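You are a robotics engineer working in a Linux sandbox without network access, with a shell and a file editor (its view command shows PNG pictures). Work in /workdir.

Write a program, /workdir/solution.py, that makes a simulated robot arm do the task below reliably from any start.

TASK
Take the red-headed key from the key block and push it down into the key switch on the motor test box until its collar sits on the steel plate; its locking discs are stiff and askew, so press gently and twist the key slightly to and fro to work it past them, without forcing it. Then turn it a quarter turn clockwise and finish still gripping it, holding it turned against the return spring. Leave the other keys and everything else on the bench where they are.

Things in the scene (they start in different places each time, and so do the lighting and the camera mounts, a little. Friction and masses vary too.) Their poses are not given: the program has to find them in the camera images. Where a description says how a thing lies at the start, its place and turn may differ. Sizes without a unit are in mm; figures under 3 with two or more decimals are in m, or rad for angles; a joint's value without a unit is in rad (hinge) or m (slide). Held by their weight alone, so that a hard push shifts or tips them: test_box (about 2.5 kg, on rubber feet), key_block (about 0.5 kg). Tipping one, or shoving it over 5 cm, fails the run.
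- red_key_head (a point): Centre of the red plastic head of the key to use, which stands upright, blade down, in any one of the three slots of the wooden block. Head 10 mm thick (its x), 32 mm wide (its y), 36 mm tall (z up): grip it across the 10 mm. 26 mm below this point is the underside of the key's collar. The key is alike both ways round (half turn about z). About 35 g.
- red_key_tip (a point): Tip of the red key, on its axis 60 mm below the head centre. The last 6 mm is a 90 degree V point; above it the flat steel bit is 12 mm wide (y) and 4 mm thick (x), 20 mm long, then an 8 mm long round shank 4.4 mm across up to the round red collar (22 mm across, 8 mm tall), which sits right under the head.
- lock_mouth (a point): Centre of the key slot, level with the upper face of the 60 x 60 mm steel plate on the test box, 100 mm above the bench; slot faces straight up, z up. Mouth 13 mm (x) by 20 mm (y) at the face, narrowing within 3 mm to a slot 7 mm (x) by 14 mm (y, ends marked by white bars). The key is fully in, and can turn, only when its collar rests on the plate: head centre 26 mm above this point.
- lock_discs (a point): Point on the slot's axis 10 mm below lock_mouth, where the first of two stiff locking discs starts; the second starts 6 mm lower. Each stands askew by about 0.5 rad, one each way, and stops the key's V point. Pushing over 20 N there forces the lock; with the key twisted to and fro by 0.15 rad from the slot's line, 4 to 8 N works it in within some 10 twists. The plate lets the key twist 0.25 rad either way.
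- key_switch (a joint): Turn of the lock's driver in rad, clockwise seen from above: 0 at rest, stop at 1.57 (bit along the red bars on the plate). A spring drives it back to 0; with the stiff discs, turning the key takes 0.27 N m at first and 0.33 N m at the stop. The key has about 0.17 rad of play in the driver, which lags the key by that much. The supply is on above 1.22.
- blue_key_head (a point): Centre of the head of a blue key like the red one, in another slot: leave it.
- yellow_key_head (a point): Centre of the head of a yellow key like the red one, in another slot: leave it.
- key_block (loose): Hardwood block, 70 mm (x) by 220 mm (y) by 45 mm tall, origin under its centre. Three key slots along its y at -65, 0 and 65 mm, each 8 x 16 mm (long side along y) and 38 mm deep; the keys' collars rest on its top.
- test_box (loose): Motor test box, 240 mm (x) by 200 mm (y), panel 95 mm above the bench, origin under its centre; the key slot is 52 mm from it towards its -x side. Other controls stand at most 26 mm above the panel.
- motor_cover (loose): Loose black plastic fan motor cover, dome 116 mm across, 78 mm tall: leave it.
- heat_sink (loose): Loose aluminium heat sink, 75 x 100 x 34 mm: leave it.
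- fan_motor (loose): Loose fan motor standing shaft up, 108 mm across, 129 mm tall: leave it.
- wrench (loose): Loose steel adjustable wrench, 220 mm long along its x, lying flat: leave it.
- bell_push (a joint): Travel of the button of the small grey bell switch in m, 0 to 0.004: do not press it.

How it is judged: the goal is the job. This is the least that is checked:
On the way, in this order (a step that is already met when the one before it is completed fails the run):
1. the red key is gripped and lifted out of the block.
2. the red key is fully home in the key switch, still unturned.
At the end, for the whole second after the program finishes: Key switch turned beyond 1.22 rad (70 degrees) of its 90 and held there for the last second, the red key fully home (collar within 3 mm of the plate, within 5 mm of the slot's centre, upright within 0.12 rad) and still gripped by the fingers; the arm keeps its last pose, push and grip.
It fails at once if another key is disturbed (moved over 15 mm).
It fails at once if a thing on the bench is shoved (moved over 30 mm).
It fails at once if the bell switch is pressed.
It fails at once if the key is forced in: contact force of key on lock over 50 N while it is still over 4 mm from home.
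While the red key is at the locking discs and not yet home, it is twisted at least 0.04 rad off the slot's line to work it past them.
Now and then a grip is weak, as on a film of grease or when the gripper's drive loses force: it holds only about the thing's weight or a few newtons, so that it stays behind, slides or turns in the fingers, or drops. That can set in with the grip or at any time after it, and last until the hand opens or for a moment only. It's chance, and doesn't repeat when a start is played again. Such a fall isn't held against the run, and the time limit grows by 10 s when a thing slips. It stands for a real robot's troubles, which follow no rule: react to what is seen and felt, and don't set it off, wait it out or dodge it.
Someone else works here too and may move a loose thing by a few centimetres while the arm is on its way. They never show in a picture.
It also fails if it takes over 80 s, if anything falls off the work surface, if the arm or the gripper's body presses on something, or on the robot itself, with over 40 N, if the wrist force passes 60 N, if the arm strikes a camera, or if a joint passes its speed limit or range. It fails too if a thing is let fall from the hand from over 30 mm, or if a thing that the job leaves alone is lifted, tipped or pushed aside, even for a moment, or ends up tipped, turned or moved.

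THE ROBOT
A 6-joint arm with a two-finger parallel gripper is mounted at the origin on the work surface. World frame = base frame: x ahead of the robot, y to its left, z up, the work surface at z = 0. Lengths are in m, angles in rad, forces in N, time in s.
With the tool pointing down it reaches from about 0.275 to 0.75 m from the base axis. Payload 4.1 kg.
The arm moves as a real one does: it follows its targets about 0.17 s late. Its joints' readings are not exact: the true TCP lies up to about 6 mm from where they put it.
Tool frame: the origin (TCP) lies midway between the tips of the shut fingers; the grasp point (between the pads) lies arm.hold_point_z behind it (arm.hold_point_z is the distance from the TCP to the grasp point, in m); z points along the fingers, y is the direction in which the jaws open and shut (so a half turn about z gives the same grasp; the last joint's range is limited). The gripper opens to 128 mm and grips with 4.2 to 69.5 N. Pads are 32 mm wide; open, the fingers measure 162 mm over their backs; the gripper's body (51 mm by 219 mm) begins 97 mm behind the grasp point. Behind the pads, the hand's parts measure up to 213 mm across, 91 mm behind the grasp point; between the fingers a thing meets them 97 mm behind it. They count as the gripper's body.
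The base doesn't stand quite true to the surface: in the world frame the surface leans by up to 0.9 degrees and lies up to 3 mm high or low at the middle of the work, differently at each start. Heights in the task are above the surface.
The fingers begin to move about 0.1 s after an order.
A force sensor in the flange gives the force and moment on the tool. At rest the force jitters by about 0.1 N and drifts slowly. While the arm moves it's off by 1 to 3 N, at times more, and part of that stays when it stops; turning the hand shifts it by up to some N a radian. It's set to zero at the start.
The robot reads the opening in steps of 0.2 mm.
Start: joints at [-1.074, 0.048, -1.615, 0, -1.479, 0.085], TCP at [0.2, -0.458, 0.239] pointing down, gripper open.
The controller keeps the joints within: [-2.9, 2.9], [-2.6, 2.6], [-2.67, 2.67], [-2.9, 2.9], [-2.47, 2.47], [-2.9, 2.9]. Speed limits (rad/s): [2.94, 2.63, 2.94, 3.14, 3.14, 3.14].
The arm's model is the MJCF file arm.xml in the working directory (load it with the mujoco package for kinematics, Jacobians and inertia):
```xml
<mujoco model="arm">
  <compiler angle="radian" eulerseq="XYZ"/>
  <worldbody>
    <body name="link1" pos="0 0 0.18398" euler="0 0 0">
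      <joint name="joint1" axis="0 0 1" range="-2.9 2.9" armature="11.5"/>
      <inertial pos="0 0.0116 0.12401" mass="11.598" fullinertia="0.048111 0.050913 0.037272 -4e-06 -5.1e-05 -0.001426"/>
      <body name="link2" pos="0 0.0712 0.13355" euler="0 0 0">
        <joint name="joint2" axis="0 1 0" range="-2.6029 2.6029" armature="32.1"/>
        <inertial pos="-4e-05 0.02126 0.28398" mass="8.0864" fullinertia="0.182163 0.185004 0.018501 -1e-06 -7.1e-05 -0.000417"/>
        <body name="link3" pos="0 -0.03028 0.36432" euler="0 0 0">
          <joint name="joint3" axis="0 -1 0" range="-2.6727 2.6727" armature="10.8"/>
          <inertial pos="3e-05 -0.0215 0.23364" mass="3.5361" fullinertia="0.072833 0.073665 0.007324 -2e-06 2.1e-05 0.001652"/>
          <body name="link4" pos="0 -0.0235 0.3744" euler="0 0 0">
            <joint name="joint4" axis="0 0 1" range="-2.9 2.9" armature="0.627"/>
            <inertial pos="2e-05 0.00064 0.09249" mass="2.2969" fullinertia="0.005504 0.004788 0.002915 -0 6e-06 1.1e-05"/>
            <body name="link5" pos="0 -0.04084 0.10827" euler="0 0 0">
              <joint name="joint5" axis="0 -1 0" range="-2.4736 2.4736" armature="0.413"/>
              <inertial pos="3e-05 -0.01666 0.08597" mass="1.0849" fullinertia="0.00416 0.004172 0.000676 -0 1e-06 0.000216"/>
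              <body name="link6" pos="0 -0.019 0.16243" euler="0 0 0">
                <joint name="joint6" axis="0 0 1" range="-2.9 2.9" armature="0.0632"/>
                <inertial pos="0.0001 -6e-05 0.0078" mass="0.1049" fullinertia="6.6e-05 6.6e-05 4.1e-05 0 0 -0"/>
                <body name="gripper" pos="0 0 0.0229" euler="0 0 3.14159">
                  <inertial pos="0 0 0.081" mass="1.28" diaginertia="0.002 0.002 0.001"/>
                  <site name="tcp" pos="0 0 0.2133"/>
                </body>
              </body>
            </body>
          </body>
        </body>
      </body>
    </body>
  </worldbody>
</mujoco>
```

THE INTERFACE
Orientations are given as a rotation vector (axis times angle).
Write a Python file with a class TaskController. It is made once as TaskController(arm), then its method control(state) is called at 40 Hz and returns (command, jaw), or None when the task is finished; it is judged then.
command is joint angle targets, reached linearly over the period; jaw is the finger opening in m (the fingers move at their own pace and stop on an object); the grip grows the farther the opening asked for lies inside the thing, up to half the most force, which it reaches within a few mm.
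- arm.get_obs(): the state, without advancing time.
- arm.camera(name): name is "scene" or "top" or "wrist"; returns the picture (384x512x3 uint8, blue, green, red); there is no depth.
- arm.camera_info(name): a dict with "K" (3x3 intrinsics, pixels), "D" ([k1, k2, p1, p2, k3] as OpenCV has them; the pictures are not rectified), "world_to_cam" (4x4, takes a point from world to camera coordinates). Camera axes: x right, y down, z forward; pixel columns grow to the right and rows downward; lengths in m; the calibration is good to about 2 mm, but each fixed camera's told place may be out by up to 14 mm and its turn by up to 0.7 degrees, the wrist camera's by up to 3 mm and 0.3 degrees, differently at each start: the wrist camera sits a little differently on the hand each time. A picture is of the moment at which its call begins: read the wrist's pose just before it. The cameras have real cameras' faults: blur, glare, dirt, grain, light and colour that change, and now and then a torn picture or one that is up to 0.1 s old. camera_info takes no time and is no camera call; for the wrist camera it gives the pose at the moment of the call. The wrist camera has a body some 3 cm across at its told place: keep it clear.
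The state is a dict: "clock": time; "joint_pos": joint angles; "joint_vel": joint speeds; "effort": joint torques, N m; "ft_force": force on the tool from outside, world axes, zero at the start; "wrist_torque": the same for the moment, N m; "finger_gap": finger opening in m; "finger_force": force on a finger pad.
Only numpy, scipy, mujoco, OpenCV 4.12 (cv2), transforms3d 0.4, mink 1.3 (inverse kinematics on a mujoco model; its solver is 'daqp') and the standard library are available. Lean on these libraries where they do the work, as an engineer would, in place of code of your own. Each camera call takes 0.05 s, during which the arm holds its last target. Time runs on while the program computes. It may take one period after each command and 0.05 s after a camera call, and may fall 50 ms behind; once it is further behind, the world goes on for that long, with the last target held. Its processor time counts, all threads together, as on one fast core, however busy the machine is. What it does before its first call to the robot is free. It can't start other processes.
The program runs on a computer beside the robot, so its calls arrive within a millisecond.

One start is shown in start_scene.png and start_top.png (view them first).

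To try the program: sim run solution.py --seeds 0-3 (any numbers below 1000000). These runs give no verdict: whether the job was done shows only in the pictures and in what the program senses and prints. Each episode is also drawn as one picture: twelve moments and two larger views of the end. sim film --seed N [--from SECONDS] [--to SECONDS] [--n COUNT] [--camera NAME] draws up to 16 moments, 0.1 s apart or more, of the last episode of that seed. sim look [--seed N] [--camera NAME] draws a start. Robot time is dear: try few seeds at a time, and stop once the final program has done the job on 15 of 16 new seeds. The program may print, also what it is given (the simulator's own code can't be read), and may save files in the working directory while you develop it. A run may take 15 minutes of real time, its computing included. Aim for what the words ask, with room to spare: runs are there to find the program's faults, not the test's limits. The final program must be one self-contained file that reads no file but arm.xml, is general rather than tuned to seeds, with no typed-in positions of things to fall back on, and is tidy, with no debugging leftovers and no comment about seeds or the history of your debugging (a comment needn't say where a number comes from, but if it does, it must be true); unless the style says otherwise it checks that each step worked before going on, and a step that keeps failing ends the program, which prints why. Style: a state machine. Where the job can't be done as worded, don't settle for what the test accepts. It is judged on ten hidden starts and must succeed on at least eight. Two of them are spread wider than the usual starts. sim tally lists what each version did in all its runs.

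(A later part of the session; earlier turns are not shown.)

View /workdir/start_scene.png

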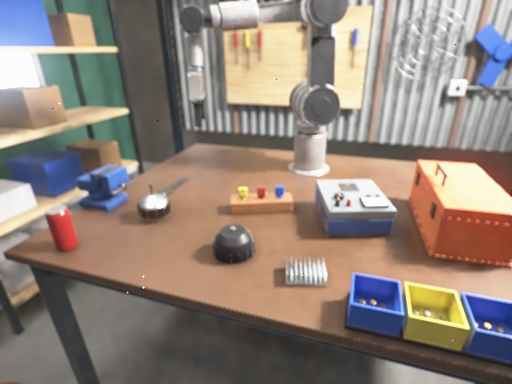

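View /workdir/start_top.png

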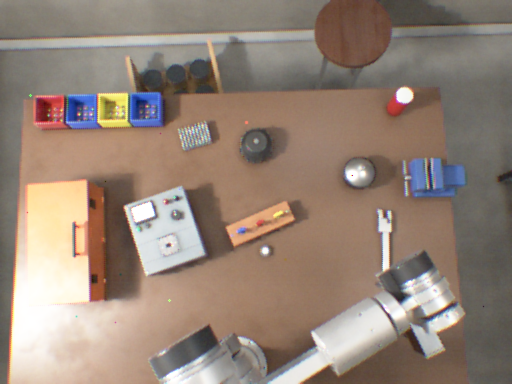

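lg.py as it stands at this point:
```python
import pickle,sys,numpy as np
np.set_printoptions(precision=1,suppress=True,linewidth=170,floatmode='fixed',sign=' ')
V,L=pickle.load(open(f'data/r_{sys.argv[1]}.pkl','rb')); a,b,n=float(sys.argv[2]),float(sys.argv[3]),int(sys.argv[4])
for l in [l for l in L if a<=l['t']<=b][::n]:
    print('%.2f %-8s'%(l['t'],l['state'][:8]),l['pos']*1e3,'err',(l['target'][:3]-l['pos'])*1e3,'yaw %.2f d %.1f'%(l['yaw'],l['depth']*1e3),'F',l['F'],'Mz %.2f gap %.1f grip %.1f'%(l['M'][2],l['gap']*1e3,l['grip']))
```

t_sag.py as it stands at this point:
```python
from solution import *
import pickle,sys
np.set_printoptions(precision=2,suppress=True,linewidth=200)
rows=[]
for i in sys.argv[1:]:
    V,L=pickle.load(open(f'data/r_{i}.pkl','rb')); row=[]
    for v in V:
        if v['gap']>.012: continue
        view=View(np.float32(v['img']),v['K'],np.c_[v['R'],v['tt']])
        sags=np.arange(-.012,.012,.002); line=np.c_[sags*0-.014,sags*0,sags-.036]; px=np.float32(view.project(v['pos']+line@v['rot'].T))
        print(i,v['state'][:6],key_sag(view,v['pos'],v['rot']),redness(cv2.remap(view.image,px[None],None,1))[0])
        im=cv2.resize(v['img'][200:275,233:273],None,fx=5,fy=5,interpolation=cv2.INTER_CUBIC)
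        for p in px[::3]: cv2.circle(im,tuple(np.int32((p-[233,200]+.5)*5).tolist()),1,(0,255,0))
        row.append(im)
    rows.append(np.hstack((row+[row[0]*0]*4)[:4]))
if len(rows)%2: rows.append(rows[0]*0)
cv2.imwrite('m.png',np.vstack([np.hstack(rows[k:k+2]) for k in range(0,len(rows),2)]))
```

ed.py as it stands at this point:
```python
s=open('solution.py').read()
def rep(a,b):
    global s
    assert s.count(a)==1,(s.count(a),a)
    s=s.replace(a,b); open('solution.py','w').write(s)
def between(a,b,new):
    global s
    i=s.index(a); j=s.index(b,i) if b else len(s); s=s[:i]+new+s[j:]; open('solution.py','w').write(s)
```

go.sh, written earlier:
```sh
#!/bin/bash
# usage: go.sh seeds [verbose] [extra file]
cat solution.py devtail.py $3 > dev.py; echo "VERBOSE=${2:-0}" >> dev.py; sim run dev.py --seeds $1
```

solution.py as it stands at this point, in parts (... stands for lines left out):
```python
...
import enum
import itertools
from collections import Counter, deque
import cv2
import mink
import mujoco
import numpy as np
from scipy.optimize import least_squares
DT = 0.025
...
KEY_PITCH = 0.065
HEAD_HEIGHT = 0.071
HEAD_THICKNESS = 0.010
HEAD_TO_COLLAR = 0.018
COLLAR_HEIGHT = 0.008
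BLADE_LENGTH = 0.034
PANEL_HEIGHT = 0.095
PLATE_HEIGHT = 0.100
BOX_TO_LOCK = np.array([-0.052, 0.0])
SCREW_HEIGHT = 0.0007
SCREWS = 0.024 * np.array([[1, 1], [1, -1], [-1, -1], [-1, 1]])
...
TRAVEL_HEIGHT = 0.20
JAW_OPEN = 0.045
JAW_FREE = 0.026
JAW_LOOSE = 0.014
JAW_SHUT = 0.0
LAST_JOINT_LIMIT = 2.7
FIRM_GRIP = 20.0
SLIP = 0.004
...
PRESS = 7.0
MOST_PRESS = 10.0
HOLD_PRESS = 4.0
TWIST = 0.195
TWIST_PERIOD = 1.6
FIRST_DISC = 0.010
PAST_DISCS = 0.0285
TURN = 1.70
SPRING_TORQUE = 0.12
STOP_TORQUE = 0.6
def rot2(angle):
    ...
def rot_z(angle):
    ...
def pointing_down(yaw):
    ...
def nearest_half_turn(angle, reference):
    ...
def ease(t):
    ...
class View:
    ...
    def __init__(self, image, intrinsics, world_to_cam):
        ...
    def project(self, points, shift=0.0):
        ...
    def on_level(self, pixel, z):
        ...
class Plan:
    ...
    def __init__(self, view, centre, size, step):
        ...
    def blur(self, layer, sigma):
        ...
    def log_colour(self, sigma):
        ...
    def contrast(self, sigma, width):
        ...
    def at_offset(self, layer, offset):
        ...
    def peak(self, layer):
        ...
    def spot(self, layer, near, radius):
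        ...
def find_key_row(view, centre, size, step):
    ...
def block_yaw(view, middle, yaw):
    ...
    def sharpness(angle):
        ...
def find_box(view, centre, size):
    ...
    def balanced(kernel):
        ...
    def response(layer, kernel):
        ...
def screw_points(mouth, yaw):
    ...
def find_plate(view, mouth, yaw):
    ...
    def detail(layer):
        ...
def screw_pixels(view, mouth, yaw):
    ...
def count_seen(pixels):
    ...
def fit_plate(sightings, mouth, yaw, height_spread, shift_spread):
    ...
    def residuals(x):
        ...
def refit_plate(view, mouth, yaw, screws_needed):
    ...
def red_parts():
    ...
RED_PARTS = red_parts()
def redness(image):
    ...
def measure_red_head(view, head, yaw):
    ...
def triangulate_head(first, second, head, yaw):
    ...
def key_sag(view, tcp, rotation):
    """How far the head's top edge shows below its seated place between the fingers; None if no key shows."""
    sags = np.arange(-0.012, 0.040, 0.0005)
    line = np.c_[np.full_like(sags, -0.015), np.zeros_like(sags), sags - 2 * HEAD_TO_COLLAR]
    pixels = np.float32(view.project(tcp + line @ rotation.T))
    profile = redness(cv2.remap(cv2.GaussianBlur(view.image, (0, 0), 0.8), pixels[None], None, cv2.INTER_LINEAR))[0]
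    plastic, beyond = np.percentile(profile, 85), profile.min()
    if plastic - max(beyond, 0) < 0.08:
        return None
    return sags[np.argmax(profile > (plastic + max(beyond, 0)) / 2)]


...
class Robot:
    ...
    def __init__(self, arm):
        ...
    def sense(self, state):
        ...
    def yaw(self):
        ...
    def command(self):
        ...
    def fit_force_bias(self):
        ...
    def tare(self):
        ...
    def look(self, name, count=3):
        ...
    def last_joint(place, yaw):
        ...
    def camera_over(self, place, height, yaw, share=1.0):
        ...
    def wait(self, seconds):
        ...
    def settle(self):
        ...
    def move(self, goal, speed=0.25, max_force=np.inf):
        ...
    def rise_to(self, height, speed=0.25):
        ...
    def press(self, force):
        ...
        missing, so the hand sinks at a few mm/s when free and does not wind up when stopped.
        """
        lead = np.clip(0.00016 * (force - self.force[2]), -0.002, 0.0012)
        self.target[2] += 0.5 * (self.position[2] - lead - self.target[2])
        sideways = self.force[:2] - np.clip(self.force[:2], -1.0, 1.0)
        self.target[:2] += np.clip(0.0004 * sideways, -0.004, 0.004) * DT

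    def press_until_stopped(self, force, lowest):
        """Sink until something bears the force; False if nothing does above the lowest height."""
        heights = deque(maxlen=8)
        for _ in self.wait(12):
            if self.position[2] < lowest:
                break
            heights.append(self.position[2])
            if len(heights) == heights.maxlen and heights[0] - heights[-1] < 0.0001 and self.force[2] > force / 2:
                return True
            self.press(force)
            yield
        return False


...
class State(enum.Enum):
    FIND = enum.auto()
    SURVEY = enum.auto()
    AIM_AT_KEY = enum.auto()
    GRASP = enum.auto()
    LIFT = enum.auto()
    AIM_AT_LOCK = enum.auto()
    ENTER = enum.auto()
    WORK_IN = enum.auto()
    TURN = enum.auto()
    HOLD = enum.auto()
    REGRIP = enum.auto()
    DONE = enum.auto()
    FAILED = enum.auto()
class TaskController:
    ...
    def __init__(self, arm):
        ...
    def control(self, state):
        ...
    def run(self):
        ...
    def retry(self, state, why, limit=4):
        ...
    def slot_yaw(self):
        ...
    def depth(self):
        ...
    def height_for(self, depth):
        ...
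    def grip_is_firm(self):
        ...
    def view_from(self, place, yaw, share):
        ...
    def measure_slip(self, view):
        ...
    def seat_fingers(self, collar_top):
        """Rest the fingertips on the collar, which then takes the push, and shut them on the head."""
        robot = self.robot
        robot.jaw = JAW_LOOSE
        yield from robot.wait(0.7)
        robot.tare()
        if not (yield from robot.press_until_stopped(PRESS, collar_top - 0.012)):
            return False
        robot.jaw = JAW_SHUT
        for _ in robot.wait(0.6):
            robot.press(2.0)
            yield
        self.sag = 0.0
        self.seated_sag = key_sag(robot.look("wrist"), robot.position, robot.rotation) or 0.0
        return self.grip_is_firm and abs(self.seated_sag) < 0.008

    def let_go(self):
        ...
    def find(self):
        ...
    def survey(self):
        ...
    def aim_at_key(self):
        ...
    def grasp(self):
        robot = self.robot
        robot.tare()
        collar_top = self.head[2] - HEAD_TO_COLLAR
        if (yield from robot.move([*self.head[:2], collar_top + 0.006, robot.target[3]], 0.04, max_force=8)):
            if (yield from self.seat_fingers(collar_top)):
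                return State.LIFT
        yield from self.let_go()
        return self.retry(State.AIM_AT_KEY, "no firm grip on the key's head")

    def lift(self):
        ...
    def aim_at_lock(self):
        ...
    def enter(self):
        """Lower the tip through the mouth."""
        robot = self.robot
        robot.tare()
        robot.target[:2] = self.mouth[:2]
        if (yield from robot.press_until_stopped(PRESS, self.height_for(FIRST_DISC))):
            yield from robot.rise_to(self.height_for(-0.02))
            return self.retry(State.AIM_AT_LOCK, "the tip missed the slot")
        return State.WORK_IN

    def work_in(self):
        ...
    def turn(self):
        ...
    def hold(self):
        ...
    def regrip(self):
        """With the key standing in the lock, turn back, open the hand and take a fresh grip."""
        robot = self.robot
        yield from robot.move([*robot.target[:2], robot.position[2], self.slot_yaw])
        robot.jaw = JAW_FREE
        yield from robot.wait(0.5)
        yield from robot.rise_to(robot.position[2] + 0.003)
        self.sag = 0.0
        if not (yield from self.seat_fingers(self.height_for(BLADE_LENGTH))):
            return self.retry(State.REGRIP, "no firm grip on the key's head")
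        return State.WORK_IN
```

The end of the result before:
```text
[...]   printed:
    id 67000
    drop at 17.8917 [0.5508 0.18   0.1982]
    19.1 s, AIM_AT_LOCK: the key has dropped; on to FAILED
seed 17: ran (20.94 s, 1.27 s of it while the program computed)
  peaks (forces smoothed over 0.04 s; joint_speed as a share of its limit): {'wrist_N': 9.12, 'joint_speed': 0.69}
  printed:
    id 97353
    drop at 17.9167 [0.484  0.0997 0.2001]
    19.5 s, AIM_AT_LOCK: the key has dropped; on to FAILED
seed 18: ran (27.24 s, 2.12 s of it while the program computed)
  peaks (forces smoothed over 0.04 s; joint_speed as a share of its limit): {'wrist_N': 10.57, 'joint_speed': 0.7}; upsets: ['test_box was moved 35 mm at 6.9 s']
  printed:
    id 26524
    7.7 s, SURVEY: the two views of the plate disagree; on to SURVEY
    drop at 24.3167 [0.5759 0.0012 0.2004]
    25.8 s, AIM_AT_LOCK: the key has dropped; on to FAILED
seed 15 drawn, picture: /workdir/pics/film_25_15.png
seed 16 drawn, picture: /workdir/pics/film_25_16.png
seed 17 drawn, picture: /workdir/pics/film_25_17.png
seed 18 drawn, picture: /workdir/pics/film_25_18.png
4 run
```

```bash
cd /workdir; python3 lg.py 11871 16 29.2 12; python3 lg.py 87629 49 56 16; python3 t_sag.py 11871 87629 | cut -c1-40; cp m.png m2.png; python3 -c "
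import cv2,numpy as np
ims=[cv2.imread(f'pics/film_25_{i}.png')[675:] for i in (15,16,17,18)]
ims=[np.hstack([i[:330,100:500],i[40:370,700:1100]]) for i in ims]
cv2.imwrite('m.png',np.vstack([np.hstack(ims[:2]),np.hstack(ims[2:])]))"
```

View /workdir/m.png

View /workdir/m2.png

```text
16.02 GRASP    [ 623.6 -104.3   57.6] err [-0.0 -0.0 -1.0] yaw 1.55 d 0.0 F [-0.1  0.1 -0.3] Mz -0.01 gap 13.9 grip 0.0
16.32 GRASP    [ 623.6 -104.3   56.0] err [-0.0  0.0 -1.0] yaw 1.55 d 0.0 F [-0.0  0.2 -0.2] Mz -0.01 gap 13.9 grip 0.0
16.62 GRASP    [ 623.6 -104.2   54.4] err [ 0.0 -0.0 -1.0] yaw 1.55 d 0.0 F [ 0.2  0.3 -0.0] Mz -0.00 gap 13.9 grip 0.0
16.92 GRASP    [ 623.6 -104.3   52.8] err [ 0.0 -0.0 -1.0] yaw 1.55 d 0.0 F [ 0.1 -0.2  0.1] Mz 0.00 gap 13.9 grip 0.0
17.22 GRASP    [ 623.6 -104.3   51.3] err [-0.0  0.0 -1.0] yaw 1.55 d 0.0 F [ 0.0  0.3  0.2] Mz -0.01 gap 13.9 grip 0.0
17.52 GRASP    [ 623.6 -104.3   49.7] err [ 0.0 -0.0 -0.9] yaw 1.55 d 0.0 F [ 0.1  0.2  0.3] Mz 0.00 gap 13.9 grip 0.1
17.82 GRASP    [ 623.6 -104.3   49.5] err [-0.1  0.0  1.0] yaw 1.55 d 0.0 F [-1.6  0.8  8.1] Mz -0.00 gap 13.9 grip 4.1
18.12 GRASP    [ 623.6 -104.3   49.7] err [-0.1  0.0 -0.1] yaw 1.55 d 0.0 F [ 0.5  0.0  1.1] Mz -0.00 gap 9.7 grip 71.1
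18.57 LIFT     [ 623.6 -104.3   49.7] err [-0.1  0.1 -0.1] yaw 1.55 d 88.1 F [ 1.0  0.1  3.2] Mz -0.00 gap 9.7 grip 71.2
18.87 LIFT     [ 624.0 -104.4   50.1] err [-0.4  0.1 -0.4] yaw 1.55 d 87.7 F [ 1.3  0.0  4.9] Mz -0.00 gap 13.0 grip 3.0
19.17 LIFT     [ 623.0 -104.2   50.6] err [  1.0   1.8  11.9] yaw 1.55 d 87.2 F [ 0.9 -0.0  1.4] Mz 0.00 gap 13.0 grip 0.1
19.47 LIFT     [ 625.4 -102.5   64.4] err [-1.4  0.2 -1.3] yaw 1.55 d 73.4 F [ 0.3  0.2  0.2] Mz -0.01 gap 13.0 grip 0.0
19.77 LIFT     [ 624.2 -102.4   63.2] err [-0.2  0.1 -0.2] yaw 1.55 d 74.6 F [ 0.1  0.0 -0.7] Mz -0.01 gap 11.4 grip 0.0
20.07 LIFT     [ 624.1 -102.4   63.1] err [-0.1  0.1 -0.0] yaw 1.55 d 74.7 F [ 0.0  0.3  2.7] Mz 0.01 gap 10.0 grip 34.7
20.37 LIFT     [ 622.8 -102.3   63.5] err [ 1.2 -0.1 19.4] yaw 1.55 d 74.3 F [ 0.6 -0.2 -0.8] Mz -0.00 gap 10.0 grip 34.7
20.67 LIFT     [ 622.3 -102.2  110.0] err [ 1.7 -0.1 53.1] yaw 1.55 d 27.8 F [ 1.1 -0.3 -1.4] Mz -0.02 gap 10.0 grip 34.7
20.97 LIFT     [ 626.6 -102.6  187.9] err [-2.5  0.3 12.1] yaw 1.55 d -50.1 F [ 0.6  0.0 -0.4] Mz 0.00 gap 10.0 grip 34.7
21.27 AIM_AT_L [ 623.1 -101.2  198.5] err [-3.5 13.8  1.5] yaw 1.55 d -60.7 F [-0.1 -0.2 -0.9] Mz -0.00 gap 10.0 grip 34.7
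21.57 AIM_AT_L [611.8 -62.9 198.4] err [-16.4  57.6   1.6] yaw 1.55 d -60.6 F [ 0.4 -1.9 -1.7] Mz -0.00 gap 10.0 grip 34.7
21.87 AIM_AT_L [ 580.6   42.7  200.3] err [-23.9  83.2  -0.3] yaw 1.57 d -62.5 F [ 1.3 -0.1 -1.5] Mz 0.00 gap 10.0 grip 34.7
22.17 AIM_AT_L [ 541.6  173.6  201.1] err [-18.5  65.6  -1.1] yaw 1.59 d -63.3 F [ 0.3  0.4 -1.4] Mz 0.01 gap 10.0 grip 34.7
22.47 AIM_AT_L [ 514.5  264.1  200.5] err [-4.7 20.4 -0.5] yaw 1.61 d -62.6 F [-0.6  1.6 -1.0] Mz 0.00 gap 10.0 grip 34.7
22.77 AIM_AT_L [ 509.3  284.8  199.9] err [ 0.0  1.3  0.1] yaw 1.61 d -62.0 F [ 0.5  0.1 -0.8] Mz -0.00 gap 10.0 grip 34.7
23.22 AIM_AT_L [ 509.4  286.1  199.9] err [ 1.2 10.9 -6.7] yaw 1.61 d -50.6 F [ 0.3 -0.0 -0.7] Mz 0.01 gap 10.0 grip 34.7
23.52 AIM_AT_L [ 513.3  317.1  182.4] err [  2.9  30.1 -20.2] yaw 1.61 d -33.0 F [-0.5 -0.5  0.0] Mz 0.00 gap 10.0 grip 34.7
23.82 AIM_AT_L [ 515.5  353.0  154.8] err [ 1.5  2.0  2.5] yaw 1.61 d -5.5 F [ 0.1  0.9 -1.7] Mz -0.00 gap 10.0 grip 34.7
24.12 AIM_AT_L [ 517.2  354.9  159.5] err [-0.2  0.1 -2.2] yaw 1.61 d -10.2 F [ 0.3  0.3 -1.1] Mz -0.01 gap 10.0 grip 34.7
24.57 ENTER    [ 517.2  354.9  157.2] err [-0.0 -0.3 -1.0] yaw 1.61 d -7.9 F [-0.1 -0.0  0.2] Mz 0.01 gap 10.0 grip 34.7
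24.87 ENTER    [ 517.3  354.9  156.2] err [-0.1 -0.3 -1.0] yaw 1.61 d -6.9 F [-0.0 -0.2  0.3] Mz -0.01 gap 10.0 grip 34.7
25.17 ENTER    [ 517.2  354.7  154.8] err [-0.0 -0.1 -0.9] yaw 1.61 d -5.5 F [ 0.1 -0.0  0.7] Mz -0.01 gap 10.0 grip 34.7
25.47 ENTER    [ 517.2  354.7  153.3] err [ 0.0 -0.0 -1.0] yaw 1.61 d -4.0 F [-0.1 -0.3  0.1] Mz 0.00 gap 10.0 grip 34.7
25.77 ENTER    [ 517.2  354.7  151.7] err [ 0.0 -0.0 -1.0] yaw 1.61 d -2.4 F [-0.4 -0.2  0.3] Mz -0.00 gap 10.0 grip 34.7
26.07 ENTER    [ 517.2  354.7  150.2] err [-0.0 -0.0 -0.9] yaw 1.61 d -0.9 F [-0.1 -0.2  0.5] Mz -0.00 gap 10.0 grip 34.7
26.37 ENTER    [ 517.2  354.7  148.7] err [ 0.0 -0.0 -0.9] yaw 1.61 d 0.6 F [ 0.2 -0.3  0.6] Mz -0.00 gap 10.0 grip 34.7
26.67 ENTER    [ 517.2  354.7  147.2] err [ 0.0  0.0 -0.9] yaw 1.61 d 2.1 F [ 0.4 -0.0  0.7] Mz 0.00 gap 10.0 grip 34.7
26.97 ENTER    [ 517.2  354.7  145.8] err [ 0.0 -0.0 -0.9] yaw 1.61 d 3.5 F [-0.3 -0.4  0.5] Mz 0.00 gap 10.0 grip 34.7
27.27 ENTER    [ 517.2  354.6  144.3] err [ 0.0  0.0 -0.9] yaw 1.61 d 5.0 F [ 0.1 -0.4  0.5] Mz 0.01 gap 10.0 grip 34.7
27.57 ENTER    [ 517.2  354.7  142.8] err [-0.0  0.0 -0.9] yaw 1.61 d 6.5 F [ 0.3 -0.1  0.6] Mz -0.00 gap 10.0 grip 34.7
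27.87 ENTER    [ 517.4  354.9  141.6] err [-0.2 -0.2 -0.7] yaw 1.61 d 7.7 F [-0.7  1.2  2.5] Mz 0.00 gap 10.0 grip 34.7
28.17 ENTER    [ 517.5  354.9  141.3] err [-0.3 -0.2 -0.4] yaw 1.61 d 8.0 F [-0.4  2.3  4.7] Mz 0.01 gap 10.0 grip 34.7
28.47 ENTER    [ 517.4  354.9  141.2] err [-0.2 -0.0 13.9] yaw 1.61 d 8.1 F [ 0.3  3.6  5.0] Mz 0.01 gap 10.0 grip 34.7
28.77 AIM_AT_L [ 518.3  355.1  166.1] err [-1.3 -2.2  4.1] yaw 1.61 d -16.8 F [ 0.1  0.3  0.8] Mz 0.00 gap 10.0 grip 34.7
29.07 AIM_AT_L [ 514.6  338.7  173.6] err [ -2.8 -32.7  17.5] yaw 1.61 d -24.3 F [-0.5  1.6 -0.3] Mz 0.00 gap 10.0 grip 34.7
49.00 REGRIP   [ 505.2  119.8  104.8] err [ 0.3  0.0  0.8] yaw 1.89 d 38.2 F [ 0.2  0.2  0.4] Mz 0.02 gap 26.0 grip 0.0
49.40 REGRIP   [ 505.7  120.0  107.9] err [-0.2 -0.1 -0.1] yaw 1.89 d 35.2 F [ 0.2  0.2 -0.8] Mz -0.02 gap 18.6 grip 14.2
49.80 REGRIP   [ 505.6  119.7  107.9] err [-0.1  0.2 -0.2] yaw 1.89 d 35.1 F [ 0.2 -2.7  0.4] Mz -0.12 gap 14.2 grip 8.1
50.20 REGRIP   [ 505.7  119.7  107.8] err [-0.2  0.2 -0.6] yaw 1.89 d 35.3 F [-0.7 -0.7  4.4] Mz -0.00 gap 14.2 grip 8.0
50.60 REGRIP   [ 505.6  119.6  107.8] err [-0.1  0.2  0.1] yaw 1.89 d 35.3 F [ 0.0  0.9  2.3] Mz 0.01 gap 10.0 grip 34.6
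51.15 WORK_IN  [ 505.5  119.7  107.7] err [-0.1  0.2 -0.7] yaw 1.89 d 35.3 F [ 0.4  0.2  1.8] Mz -0.00 gap 10.0 grip 34.6
51.55 WORK_IN  [ 505.6  119.7  107.6] err [-0.1  0.1 -0.1] yaw 1.89 d 35.4 F [-0.5 -1.7  6.3] Mz 0.03 gap 10.0 grip 34.6
51.95 TURN     [ 505.6  119.7  107.7] err [-0.1  0.0  0.3] yaw 1.89 d 35.4 F [-0.6 -1.5  6.1] Mz 0.01 gap 10.0 grip 34.6
52.35 TURN     [ 505.6  119.7  107.7] err [-0.1 -0.0  0.3] yaw 1.88 d 35.4 F [ 0.1 -1.1  5.8] Mz 0.02 gap 10.0 grip 34.6
52.75 TURN     [ 505.5  119.8  107.6] err [-0.0 -0.1  0.3] yaw 1.79 d 35.4 F [-0.6  1.6  5.8] Mz 0.12 gap 10.0 grip 34.6
53.15 TURN     [ 505.1  120.0  107.6] err [ 0.3 -0.1  0.5] yaw 1.58 d 35.4 F [-2.4  2.2  6.9] Mz 0.23 gap 10.0 grip 34.6
53.55 TURN     [ 505.0  120.2  107.6] err [ 0.2 -0.2  0.1] yaw 1.27 d 35.4 F [-1.4  1.4  4.7] Mz 0.38 gap 10.0 grip 34.7
53.95 TURN     [ 504.8  120.3  107.6] err [ 0.2 -0.3  0.0] yaw 0.92 d 35.4 F [-1.0  1.6  4.1] Mz 0.45 gap 10.0 grip 34.7
54.35 TURN     [ 504.8  120.4  107.6] err [ 0.3 -0.2  0.0] yaw 0.58 d 35.4 F [-0.5  2.4  3.8] Mz 0.44 gap 10.0 grip 34.7
54.75 TURN     [ 504.9  120.5  107.6] err [ 0.2 -0.2  0.0] yaw 0.34 d 35.4 F [-0.3  1.4  4.2] Mz 0.46 gap 10.0 grip 34.7
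55.15 TURN     [ 504.8  120.5  107.6] err [ 0.2 -0.3  0.2] yaw 0.21 d 35.4 F [-0.7  1.2  5.5] Mz 0.45 gap 10.0 grip 34.7
55.55 HOLD     [ 504.9  120.5  107.6] err [ 0.2 -0.2  0.1] yaw 0.19 d 35.4 F [-0.8  0.9  4.3] Mz 0.46 gap 10.0 grip 34.7
55.95 HOLD     [ 504.9  120.5  107.6] err [ 0.2 -0.2  0.1] yaw 0.19 d 35.4 F [-1.3  0.8  4.3] Mz 0.47 gap 10.0 grip 34.7
11871 GRASP -0.0019999999999999914 [0.05
11871 AIM_AT 0.009500000000000019 [0.09 
11871 AIM_AT 0.01000000000000002 [-0.03 
11871 AIM_AT 0.008500000000000018 [0.08 
11871 AIM_AT 0.01050000000000002 [-0.02 
11871 AIM_AT 0.008500000000000018 [0.1  
11871 AIM_AT 0.01100000000000002 [-0.02 
11871 AIM_AT 0.008500000000000018 [0.1  
11871 AIM_AT 0.01050000000000002 [-0.02 
87629 GRASP -0.0019999999999999914 [0.04
87629 LIFT 0.016500000000000025 [-0.64 -
87629 GRASP -0.002499999999999992 [0.04 
87629 LIFT -0.001499999999999991 [-0.67 
87629 AIM_AT -0.0019999999999999914 [0.0
87629 AIM_AT -0.0009999999999999905 [-0.
87629 REGRIP 0.0035000000000000135 [-0.0
```

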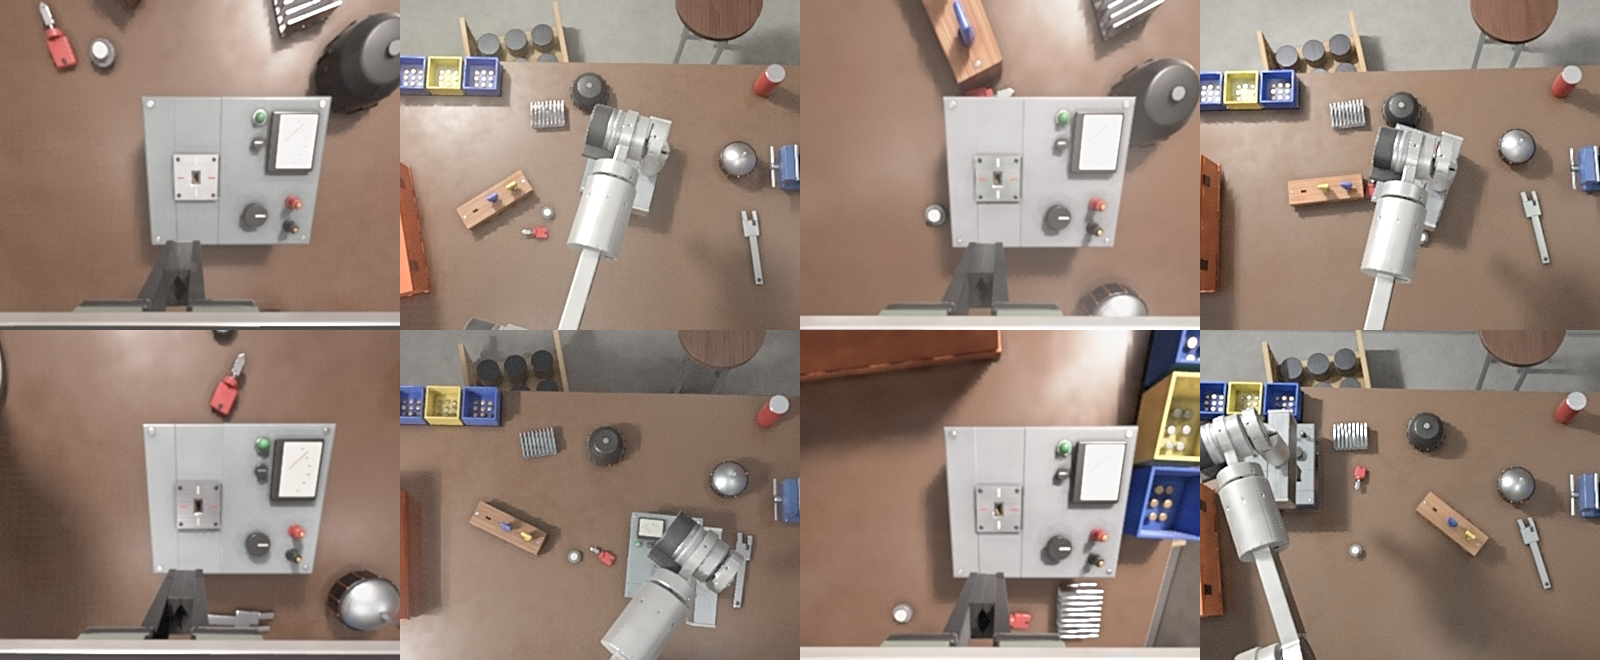

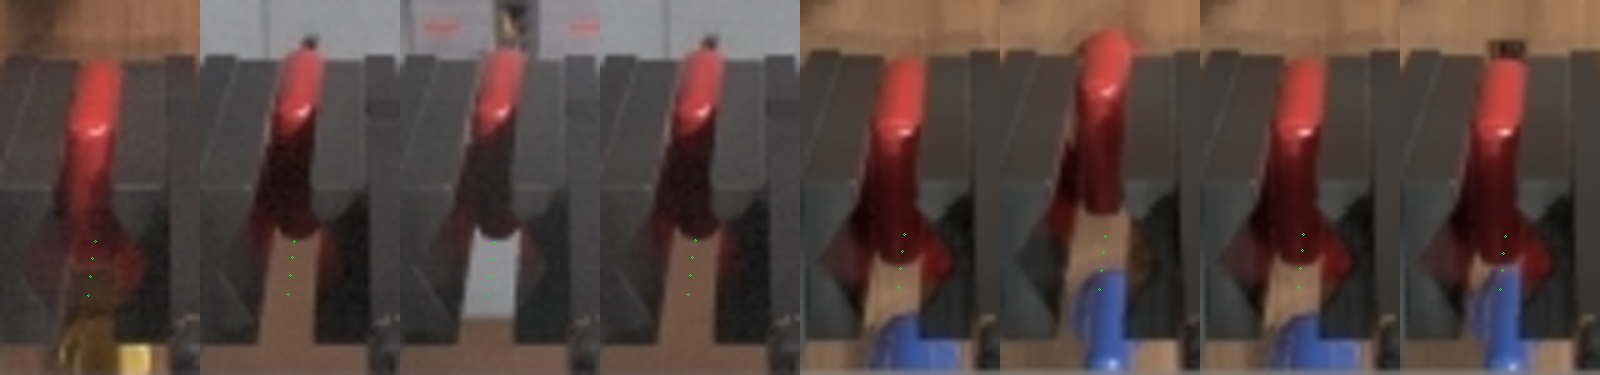

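```bash
cd /workdir; cat > st.py <<'E'
import pickle,glob,numpy as np,itertools
for f in sorted(glob.glob('data/r_*.pkl')):
    V,L=pickle.load(open(f,'rb')); g=[v for v in V if v['state']=='GRASP']
    if not g: continue
    g=g[0]; d=[(k,list(x)) for k,x in itertools.groupby(L,lambda l:l['state'])]
    print(f[7:12],'est-touch %.1f'%((g['head'][2]-.018-g['pos'][2])*1e3),'end d %.1f'%(L[-1]['depth']*1e3),'q6 %.2f'%max(abs(l['q'][5]) for l in L),' '.join('%s %.1f'%(k[-5:],x[-1]['t']-x[0]['t']) for k,x in d[1:9]))
E
python3 st.py; python3 -c "
import cv2,numpy as np,pickle
V,L=pickle.load(open('data/r_87629.pkl','rb'))
a=[cv2.resize(v['img'][185:275,210:300],(400,400),interpolation=cv2.INTER_CUBIC) for v in V[-1:]]
for i,x,y in ((15,160,45),(17,327,55)): a.append(cv2.resize(cv2.imread(f'pics/film_25_{i}.png')[675:][y-45:y+45,x-45:x+45],(400,400),interpolation=cv2.INTER_CUBIC))
cv2.imwrite('m.png',np.hstack(a))"; sim film --seed 15 --from 20.5 --to 20.8 --n 1 --camera scene
```

View /workdir/m.png

```text
08782 est-touch 6.5 end d 35.2 q6 2.17 T_KEY 5.5 GRASP 5.3 LIFT 1.7 _LOCK 6.2 ENTER 3.5 RK_IN 17.6 TURN 3.5 HOLD 0.6
10930 est-touch 4.5 end d -62.7 q6 1.79 T_KEY 4.8 GRASP 4.8 LIFT 1.7 _LOCK 2.2 AILED 0.0
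11871 est-touch 4.9 end d -7.1 q6 1.81 T_KEY 5.6 GRASP 5.0 LIFT 2.7 _LOCK 3.1 ENTER 4.5 _LOCK 2.4 ENTER 4.0 _LOCK 2.4
14872 est-touch 4.2 end d 34.7 q6 1.92 T_KEY 6.6 GRASP 5.0 LIFT 1.7 _LOCK 4.1 ENTER 3.7 RK_IN 29.6 TURN 3.5 HOLD 0.6
17621 est-touch 1.3 end d 33.4 q6 2.09 T_KEY 5.1 GRASP 4.4 LIFT 1.7 _LOCK 3.5 ENTER 3.6 RK_IN 11.2 TURN 3.5 HOLD 0.6
26341 est-touch 4.1 end d 32.8 q6 2.39 T_KEY 6.4 GRASP 5.1 LIFT 1.7 _LOCK 3.8 ENTER 3.6 RK_IN 14.4 TURN 3.5 HOLD 0.6
26524 est-touch 4.7 end d -54.8 q6 1.41 T_KEY 5.7 GRASP 5.0 LIFT 1.7 _LOCK 2.4 AILED 0.0
47088 est-touch 5.9 end d 36.0 q6 2.52 T_KEY 5.8 GRASP 5.2 LIFT 1.7 _LOCK 7.7 ENTER 3.4 RK_IN 11.2 TURN 3.5 HOLD 0.6
57246 est-touch 4.0 end d 35.4 q6 2.39 T_KEY 5.0 GRASP 4.8 LIFT 1.7 _LOCK 2.9 ENTER 3.6 RK_IN 14.4 TURN 3.5 HOLD 0.6
57885 est-touch 2.5 end d 35.1 q6 2.41 T_KEY 6.6 GRASP 4.7 LIFT 1.7 _LOCK 5.6 ENTER 3.8 RK_IN 14.4 TURN 3.5 HOLD 0.6
64584 est-touch 4.9 end d 37.8 q6 1.97 T_KEY 6.1 GRASP 4.9 LIFT 1.7 _LOCK 3.7 ENTER 3.6 RK_IN 12.8 TURN 3.5 HOLD 0.6
67000 est-touch 3.3 end d -56.0 q6 1.52 T_KEY 4.5 GRASP 4.8 LIFT 1.7 _LOCK 1.8 AILED 0.0
67208 est-touch 4.7 end d 36.2 q6 1.43 T_KEY 6.0 GRASP 5.2 LIFT 1.7 _LOCK 3.1 ENTER 3.5 RK_IN 15.2 TURN 3.5 HOLD 0.6
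78787 est-touch 0.6 end d 34.6 q6 2.57 T_KEY 5.6 GRASP 4.4 LIFT 1.7 _LOCK 2.9 ENTER 3.5 RK_IN 12.0 TURN 3.5 HOLD 0.6
87629 est-touch 4.6 end d 35.4 q6 2.26 T_KEY 5.7 GRASP 5.0 LIFT 1.9 GRASP 4.1 LIFT 1.7 _LOCK 2.9 ENTER 3.9 RK_IN 12.8
95371 est-touch 1.2 end d 33.2 q6 1.86 T_KEY 5.4 GRASP 4.4 LIFT 1.7 _LOCK 2.9 ENTER 3.7 RK_IN 9.6 TURN 3.5 HOLD 0.6
96620 est-touch 6.5 end d 37.1 q6 1.99 T_KEY 5.3 GRASP 5.4 LIFT 1.7 _LOCK 3.4 ENTER 3.4 RK_IN 17.6 TURN 3.5 HOLD 0.6
97353 est-touch 3.6 end d -58.8 q6 2.12 T_KEY 5.6 GRASP 4.6 LIFT 1.7 _LOCK 2.6 AILED 0.0
picture: /workdir/pics/part_0_15.png
```

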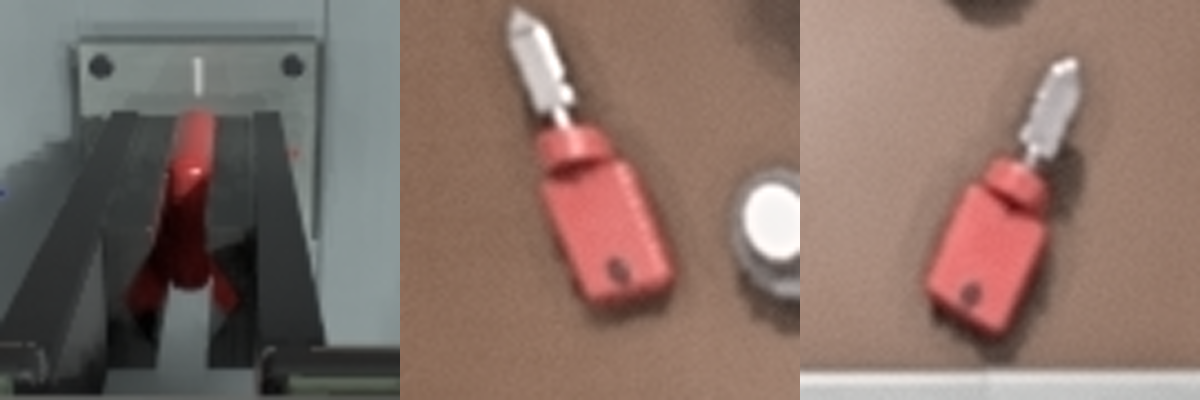

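```bash
cd /workdir; python3 - <<'E'
from ed import *
between("    plastic, beyond =","\n\n# ----",'''    profile = np.clip(profile, 0.03, 0.35)
    rise = profile[12:] - profile[:-12]
    if rise.max() < 0.07:
        return None
    first = np.argmax(rise > 0.6 * rise.max())
    return sags[6 + first + np.argmax(rise[first:first + 12])]
''')
rep("sags = np.arange(-0.012, 0.040, 0.0005)","sags = np.arange(-0.014, 0.040, 0.0005)")
rep("def press_until_stopped(self, force, lowest):","def press_until_stopped(self, force, lowest, patience=0.2):")
rep('''until something bears the force; False if nothing does above the lowest height."""
        heights = deque(maxlen=8)''','''until held up for `patience` seconds; False if that doesn't happen above the lowest height."""
        heights = deque(maxlen=round(patience / DT))''')
rep("self.height_for(FIRST_DISC))","self.height_for(FIRST_DISC), patience=1.0)")
rep("collar_top + 0.006","collar_top + 0.003")
rep("collar_top - 0.012","collar_top - 0.014")
between("        yield from robot.move([*robot.target[:2], robot.position[2], self.slot_yaw])","            return self.retry(State.REGRIP, \"no firm",'''        collar_top = max(robot.position[2], self.height_for(BLADE_LENGTH)) - self.sag
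        yield from robot.move([*robot.target[:2], robot.position[2], self.slot_yaw])
        robot.jaw = JAW_FREE
        yield from robot.wait(0.5)
        yield from robot.move([*self.mouth[:2], collar_top + 0.005, self.slot_yaw])
        yield from robot.wait(0.2)
        if not (yield from self.seat_fingers(self.mouth[2] + COLLAR_HEIGHT)):
''')
E
python3 t_sag.py 14872 57885 67208 17621 11871 87629 08782 26341 47088 57246 64584 78787 95371 96620 | awk '{if($1!=p)printf "\n%s",$1; p=$1; printf " %s:%s",substr($2,1,1),($3=="None"?"None":sprintf("%.1f",$3*1000))}'; echo; ./go.sh 19 0 xa.py; ./go.sh 14 0 xd.py
```

```text

14872 G:-1.0 L:0.0 A:0.5 A:1.5
57885 G:-0.5 L:3.0 A:0.5 A:2.0 A:0.5 A:1.5
67208 G:-3.0 L:-2.0 A:-4.5 A:-4.5
17621 G:-1.0 L:-0.5 A:-0.5 A:0.5
11871 G:-3.5 A:10.0 A:11.5 A:9.5 A:11.5 A:8.0 A:12.0 A:9.5 A:11.0
87629 G:-4.0 L:15.0 G:-4.5 L:-3.5 A:-4.5 A:-3.5 R:1.5
08782 G:-4.0 L:-4.0 A:-4.0 A:-3.0 A:-4.0 A:-2.5
26341 G:1.0 L:1.5 A:2.0 A:2.5
47088 G:-2.5 L:-2.5 A:-3.5 A:-1.5 A:-3.0 A:-1.5
57246 G:-3.0 L:-3.5 A:-1.0 A:-0.5
64584 G:-3.0 L:-0.5 A:-2.5 A:-0.5
78787 G:-1.0 L:-8.5 A:-1.0 A:0.0
95371 G:-2.5 L:-1.5 A:-1.0 A:0.0
96620 G:-3.0 L:-2.5 A:-3.5 A:-2.5
seed 19: stopped at 80.00 s: out of time (80.0 s, 1.82 s of it while the program computed)
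  peaks (forces smoothed over 0.04 s; joint_speed as a share of its limit): {'wrist_N': 11.61, 'joint_speed': 0.7}
  printed:
    id 88209
    17.0 s, LIFT: the key slips in the fingers; on to GRASP
    45.0 s, HOLD: the key turns in the fingers; on to REGRIP
    59.5 s, REGRIP: no firm grip on the key's head; on to REGRIP
    71.4 s, WORK_IN: the key gets no deeper; on to WORK_IN
seed 19 drawn, picture: /workdir/pics/film_26_19.png
1 run
seed 14: ran (50.1 s, 1.32 s of it while the program computed)
  peaks (forces smoothed over 0.04 s; joint_speed as a share of its limit): {'wrist_N': 11.15, 'joint_speed': 0.7}
  printed:
    id 11871
    39.2 s, WORK_IN: the grip has slipped; on to REGRIP
    48.8 s: the key is home, turned 1.70 rad and held
    END DONE work 16.6s maxFz 8.8 maxFxy 5.0 | turn Fxy 5.4 Mz 0.35 | end depth 36.0 turned 1.70 Mz 0.33 gap 9.7 grip 65 F [-2.7  0.9  5.6] off [-0.   0.4]
seed 14 drawn, picture: /workdir/pics/film_27_14.png
1 run
```

```bash
cd /workdir; python3 lg.py 88209 43.5 50 8;python3 lg.py 88209 58 66 16; sim film --seed 19 --from 44 --to 48.5 --n 12 --camera wrist
```

```text
43.52 TURN     [ 524.6 -205.8  103.5] err [ 0.0  0.1  0.4] yaw 1.47 d 35.0 F [ 0.5 -0.2  6.4] Mz 0.12 gap 10.0 grip 62.7
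43.72 TURN     [ 524.7 -205.8  103.5] err [ 0.0  0.1  0.3] yaw 1.33 d 34.9 F [ 0.8 -0.4  5.7] Mz 0.25 gap 10.0 grip 62.8
43.92 TURN     [ 524.7 -205.8  103.4] err [ 0.0 -0.0  0.2] yaw 1.18 d 35.0 F [ 0.6 -1.8  5.0] Mz 0.30 gap 10.0 grip 62.8
44.12 TURN     [ 524.7 -205.8  103.5] err [ 0.0 -0.0  0.2] yaw 1.00 d 34.9 F [ 1.0 -2.8  5.4] Mz 0.29 gap 10.0 grip 62.8
44.32 TURN     [ 524.7 -205.8  103.5] err [-0.0 -0.2  0.2] yaw 0.82 d 34.9 F [ 1.4 -2.7  5.2] Mz 0.32 gap 10.0 grip 62.8
44.52 HOLD     [ 524.8 -205.7  103.5] err [-0.1 -0.5 -0.1] yaw 0.66 d 34.9 F [ 1.5 -0.1  1.6] Mz 0.08 gap 22.7 grip 1.7
44.72 HOLD     [ 524.7 -205.7  103.2] err [ 0.0 -0.5 -0.5] yaw 0.70 d 35.3 F [-0.1 -0.6  0.4] Mz 0.00 gap 29.9 grip 0.0
44.92 HOLD     [ 524.8 -205.9  102.6] err [-0.1 -0.3 -0.5] yaw 0.71 d 35.8 F [ 0.2 -0.8  0.4] Mz 0.00 gap 29.9 grip 0.0
45.12 REGRIP   [ 524.7 -206.1  102.0] err [ 0.0 -0.1 -0.2] yaw 0.71 d 36.4 F [-0.0 -0.8  0.6] Mz 0.00 gap 29.9 grip 0.0
45.32 REGRIP   [ 524.7 -206.1  101.8] err [ 0.0 -0.0  0.1] yaw 0.76 d 36.6 F [ 0.6 -0.5  0.3] Mz 0.00 gap 29.9 grip 0.0
45.52 REGRIP   [ 524.7 -206.1  101.8] err [ 0.0 -0.1  0.3] yaw 1.02 d 36.6 F [-0.4 -0.6  0.8] Mz -0.01 gap 29.9 grip 0.0
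45.72 REGRIP   [ 524.7 -206.1  101.8] err [ 0.0 -0.1  0.5] yaw 1.42 d 36.6 F [-0.2 -0.1 -0.1] Mz 0.00 gap 29.9 grip 0.0
45.92 REGRIP   [ 524.7 -206.1  101.9] err [ 0.0 -0.0  0.4] yaw 1.67 d 36.6 F [ 0.2  0.4  0.5] Mz 0.01 gap 29.9 grip 0.0
46.12 REGRIP   [ 524.7 -206.1  101.9] err [ 0.0 -0.1  0.4] yaw 1.72 d 36.6 F [ 0.3 -0.1  0.3] Mz 0.02 gap 26.2 grip 0.0
46.32 REGRIP   [ 524.6 -206.1  101.8] err [ 0.1 -0.1  0.5] yaw 1.72 d 36.6 F [ 0.5  0.0  0.5] Mz 0.00 gap 26.0 grip 0.0
46.52 REGRIP   [ 524.3 -206.0  101.9] err [-0.2 -0.6  5.7] yaw 1.72 d 36.5 F [ 0.4  0.1  0.2] Mz 0.01 gap 26.0 grip 0.0
46.72 REGRIP   [ 524.0 -206.6  107.2] err [-0.1 -0.2  2.2] yaw 1.72 d 31.2 F [ 0.4  0.4 -0.0] Mz 0.01 gap 26.0 grip 0.0
46.92 REGRIP   [ 524.5 -207.0  110.3] err [-0.6  0.2 -0.8] yaw 1.72 d 28.2 F [ 0.4  0.1 -0.5] Mz 0.01 gap 26.0 grip 0.0
47.12 REGRIP   [ 524.2 -206.9  110.2] err [-0.3  0.0 -0.8] yaw 1.72 d 28.2 F [ 0.6  3.1  3.5] Mz -0.11 gap 14.6 grip 7.9
47.32 REGRIP   [ 524.2 -206.8  110.0] err [-0.3  0.0 -0.6] yaw 1.72 d 28.4 F [ 0.5  2.5  6.9] Mz -0.11 gap 14.2 grip 8.3
47.52 REGRIP   [ 524.2 -206.8  110.0] err [-0.3 -0.0 -0.6] yaw 1.72 d 28.4 F [ 0.4  2.4  6.9] Mz -0.11 gap 14.2 grip 8.3
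47.72 REGRIP   [ 524.2 -206.9  110.1] err [-0.3  0.0 -1.1] yaw 1.72 d 28.4 F [ 0.0 -0.0  0.3] Mz -0.00 gap 14.2 grip 8.3
47.92 REGRIP   [ 524.2 -206.8  110.0] err [-0.3 -0.0 -0.9] yaw 1.72 d 28.4 F [-0.3 -0.4  1.3] Mz -0.01 gap 14.2 grip 6.9
48.12 REGRIP   [ 524.2 -206.9  110.0] err [-0.3  0.0 -0.9] yaw 1.72 d 28.4 F [-0.2 -0.3  1.3] Mz -0.00 gap 14.2 grip 6.9
48.32 REGRIP   [ 524.2 -206.8  110.0] err [-0.3  0.0 -0.9] yaw 1.72 d 28.4 F [-0.2 -0.4  1.3] Mz -0.01 gap 14.2 grip 6.9
48.52 REGRIP   [ 524.2 -206.9  110.0] err [-0.3  0.0 -0.9] yaw 1.72 d 28.4 F [-0.2 -0.6  1.4] Mz -0.01 gap 14.2 grip 6.9
48.72 REGRIP   [ 524.2 -206.8  110.0] err [-0.3  0.0 -0.9] yaw 1.72 d 28.5 F [-0.4 -0.5  1.3] Mz -0.01 gap 14.2 grip 6.9
48.92 REGRIP   [ 524.2 -206.9  110.0] err [-0.3  0.0 -0.9] yaw 1.72 d 28.4 F [-0.2 -0.4  1.3] Mz 0.01 gap 14.2 grip 6.9
49.12 REGRIP   [ 524.2 -206.8  110.0] err [-0.3  0.0 -0.9] yaw 1.72 d 28.4 F [-0.1 -0.4  1.2] Mz -0.01 gap 14.2 grip 6.9
49.32 REGRIP   [ 524.2 -206.9  110.0] err [-0.3  0.0 -0.9] yaw 1.72 d 28.5 F [-0.2 -0.3  1.2] Mz -0.01 gap 14.2 grip 6.9
49.52 REGRIP   [ 524.2 -206.8  110.0] err [-0.3  0.0 -0.9] yaw 1.72 d 28.5 F [-0.2 -0.4  1.4] Mz -0.00 gap 14.2 grip 6.9
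49.72 REGRIP   [ 524.2 -206.8  110.0] err [-0.2  0.0 -0.9] yaw 1.72 d 28.5 F [-0.1 -0.5  1.3] Mz -0.00 gap 14.2 grip 6.9
49.92 REGRIP   [ 524.2 -206.8  110.0] err [-0.3  0.0 -0.9] yaw 1.72 d 28.4 F [-0.2 -0.3  1.3] Mz -0.01 gap 14.2 grip 6.9
58.02 REGRIP   [ 524.2 -206.9  110.0] err [-0.3  0.0 -0.9] yaw 1.72 d 28.4 F [-0.2 -0.6  1.3] Mz -0.01 gap 14.2 grip 6.9
58.42 REGRIP   [ 524.2 -206.9  110.0] err [-0.3  0.0 -1.0] yaw 1.72 d 28.4 F [ 0.1 -0.6  1.1] Mz -0.01 gap 14.2 grip 6.9
58.82 REGRIP   [ 524.2 -206.8  109.9] err [-0.3 -0.0 -0.9] yaw 1.72 d 28.5 F [-0.0 -0.6  1.2] Mz -0.01 gap 14.2 grip 6.9
59.22 REGRIP   [ 524.2 -206.9  110.0] err [-0.3  0.0 -0.9] yaw 1.72 d 28.4 F [-0.1 -0.6  1.3] Mz -0.01 gap 14.2 grip 6.9
59.62 REGRIP   [ 524.2 -206.9  110.0] err [-0.3  0.1 -0.7] yaw 1.72 d 28.4 F [-0.2 -0.5  1.2] Mz 0.00 gap 14.2 grip 6.9
60.02 REGRIP   [ 524.1 -206.8  109.9] err [-0.2 -0.0  0.1] yaw 1.72 d 28.5 F [-0.4 -2.6 -7.3] Mz 0.12 gap 23.4 grip 0.0
60.42 REGRIP   [ 523.9 -206.8  109.9] err [ 0.0 -0.1  2.1] yaw 1.72 d 28.5 F [-0.3 -2.5 -7.1] Mz 0.12 gap 26.0 grip 0.0
60.82 REGRIP   [ 524.3 -207.0  115.1] err [-0.4  0.2 -0.2] yaw 1.72 d 23.3 F [ 0.1 -2.5 -6.6] Mz 0.12 gap 26.0 grip 0.0
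61.22 REGRIP   [ 524.1 -206.9  115.3] err [-0.2  0.1 -0.3] yaw 1.72 d 23.1 F [ 0.3 -0.7 -5.3] Mz -0.00 gap 14.2 grip 7.7
61.62 REGRIP   [ 524.1 -206.9  115.2] err [-0.2  0.1 -1.0] yaw 1.72 d 23.2 F [-0.0  0.1  0.7] Mz -0.01 gap 14.2 grip 7.7
62.02 REGRIP   [ 524.1 -206.9  115.0] err [-0.1  0.1  0.2] yaw 1.72 d 23.4 F [ 1.7  0.4  2.1] Mz -0.01 gap 10.0 grip 34.6
62.42 REGRIP   [ 524.1 -207.0  115.0] err [ 0.0 -0.1  0.1] yaw 1.72 d 23.4 F [ 1.8 -2.7  3.0] Mz -0.01 gap 10.0 grip 34.6
62.97 WORK_IN  [ 524.3 -207.1  115.0] err [-0.1 -0.2 -0.4] yaw 1.86 d 23.4 F [ 1.2 -1.6  4.1] Mz -0.02 gap 10.0 grip 34.6
63.37 WORK_IN  [ 524.4 -207.1  115.0] err [-0.1 -0.3 -0.3] yaw 1.85 d 23.4 F [ 1.7  0.7  4.9] Mz 0.07 gap 10.0 grip 34.7
63.77 WORK_IN  [ 524.4 -207.1  115.0] err [-0.1 -0.2 -0.4] yaw 1.59 d 23.4 F [ 0.7  0.7  5.1] Mz 0.13 gap 10.0 grip 34.7
64.17 WORK_IN  [ 524.2 -207.0  114.9] err [ 0.1 -0.3 -0.2] yaw 1.60 d 23.5 F [-0.6  0.4  6.3] Mz 0.10 gap 10.0 grip 34.7
64.57 WORK_IN  [ 524.3 -207.1  115.0] err [ 0.1 -0.2 -0.5] yaw 1.86 d 23.5 F [ 2.1  0.9  5.0] Mz 0.02 gap 10.0 grip 34.6
64.97 WORK_IN  [ 524.4 -207.1  115.0] err [ 0.1 -0.2 -0.4] yaw 1.85 d 23.5 F [ 1.7  0.8  5.6] Mz 0.09 gap 10.0 grip 34.7
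65.37 WORK_IN  [ 524.4 -207.1  114.9] err [ 0.1 -0.2 -0.3] yaw 1.59 d 23.5 F [ 1.0  0.9  6.8] Mz 0.13 gap 10.0 grip 34.7
65.77 WORK_IN  [ 524.3 -207.1  115.0] err [ 0.2 -0.2 -0.3] yaw 1.60 d 23.4 F [-0.8  0.6  6.9] Mz 0.10 gap 10.0 grip 34.7
picture: /workdir/pics/part_1_19.png
```

View /workdir/pics/part_1_19.png

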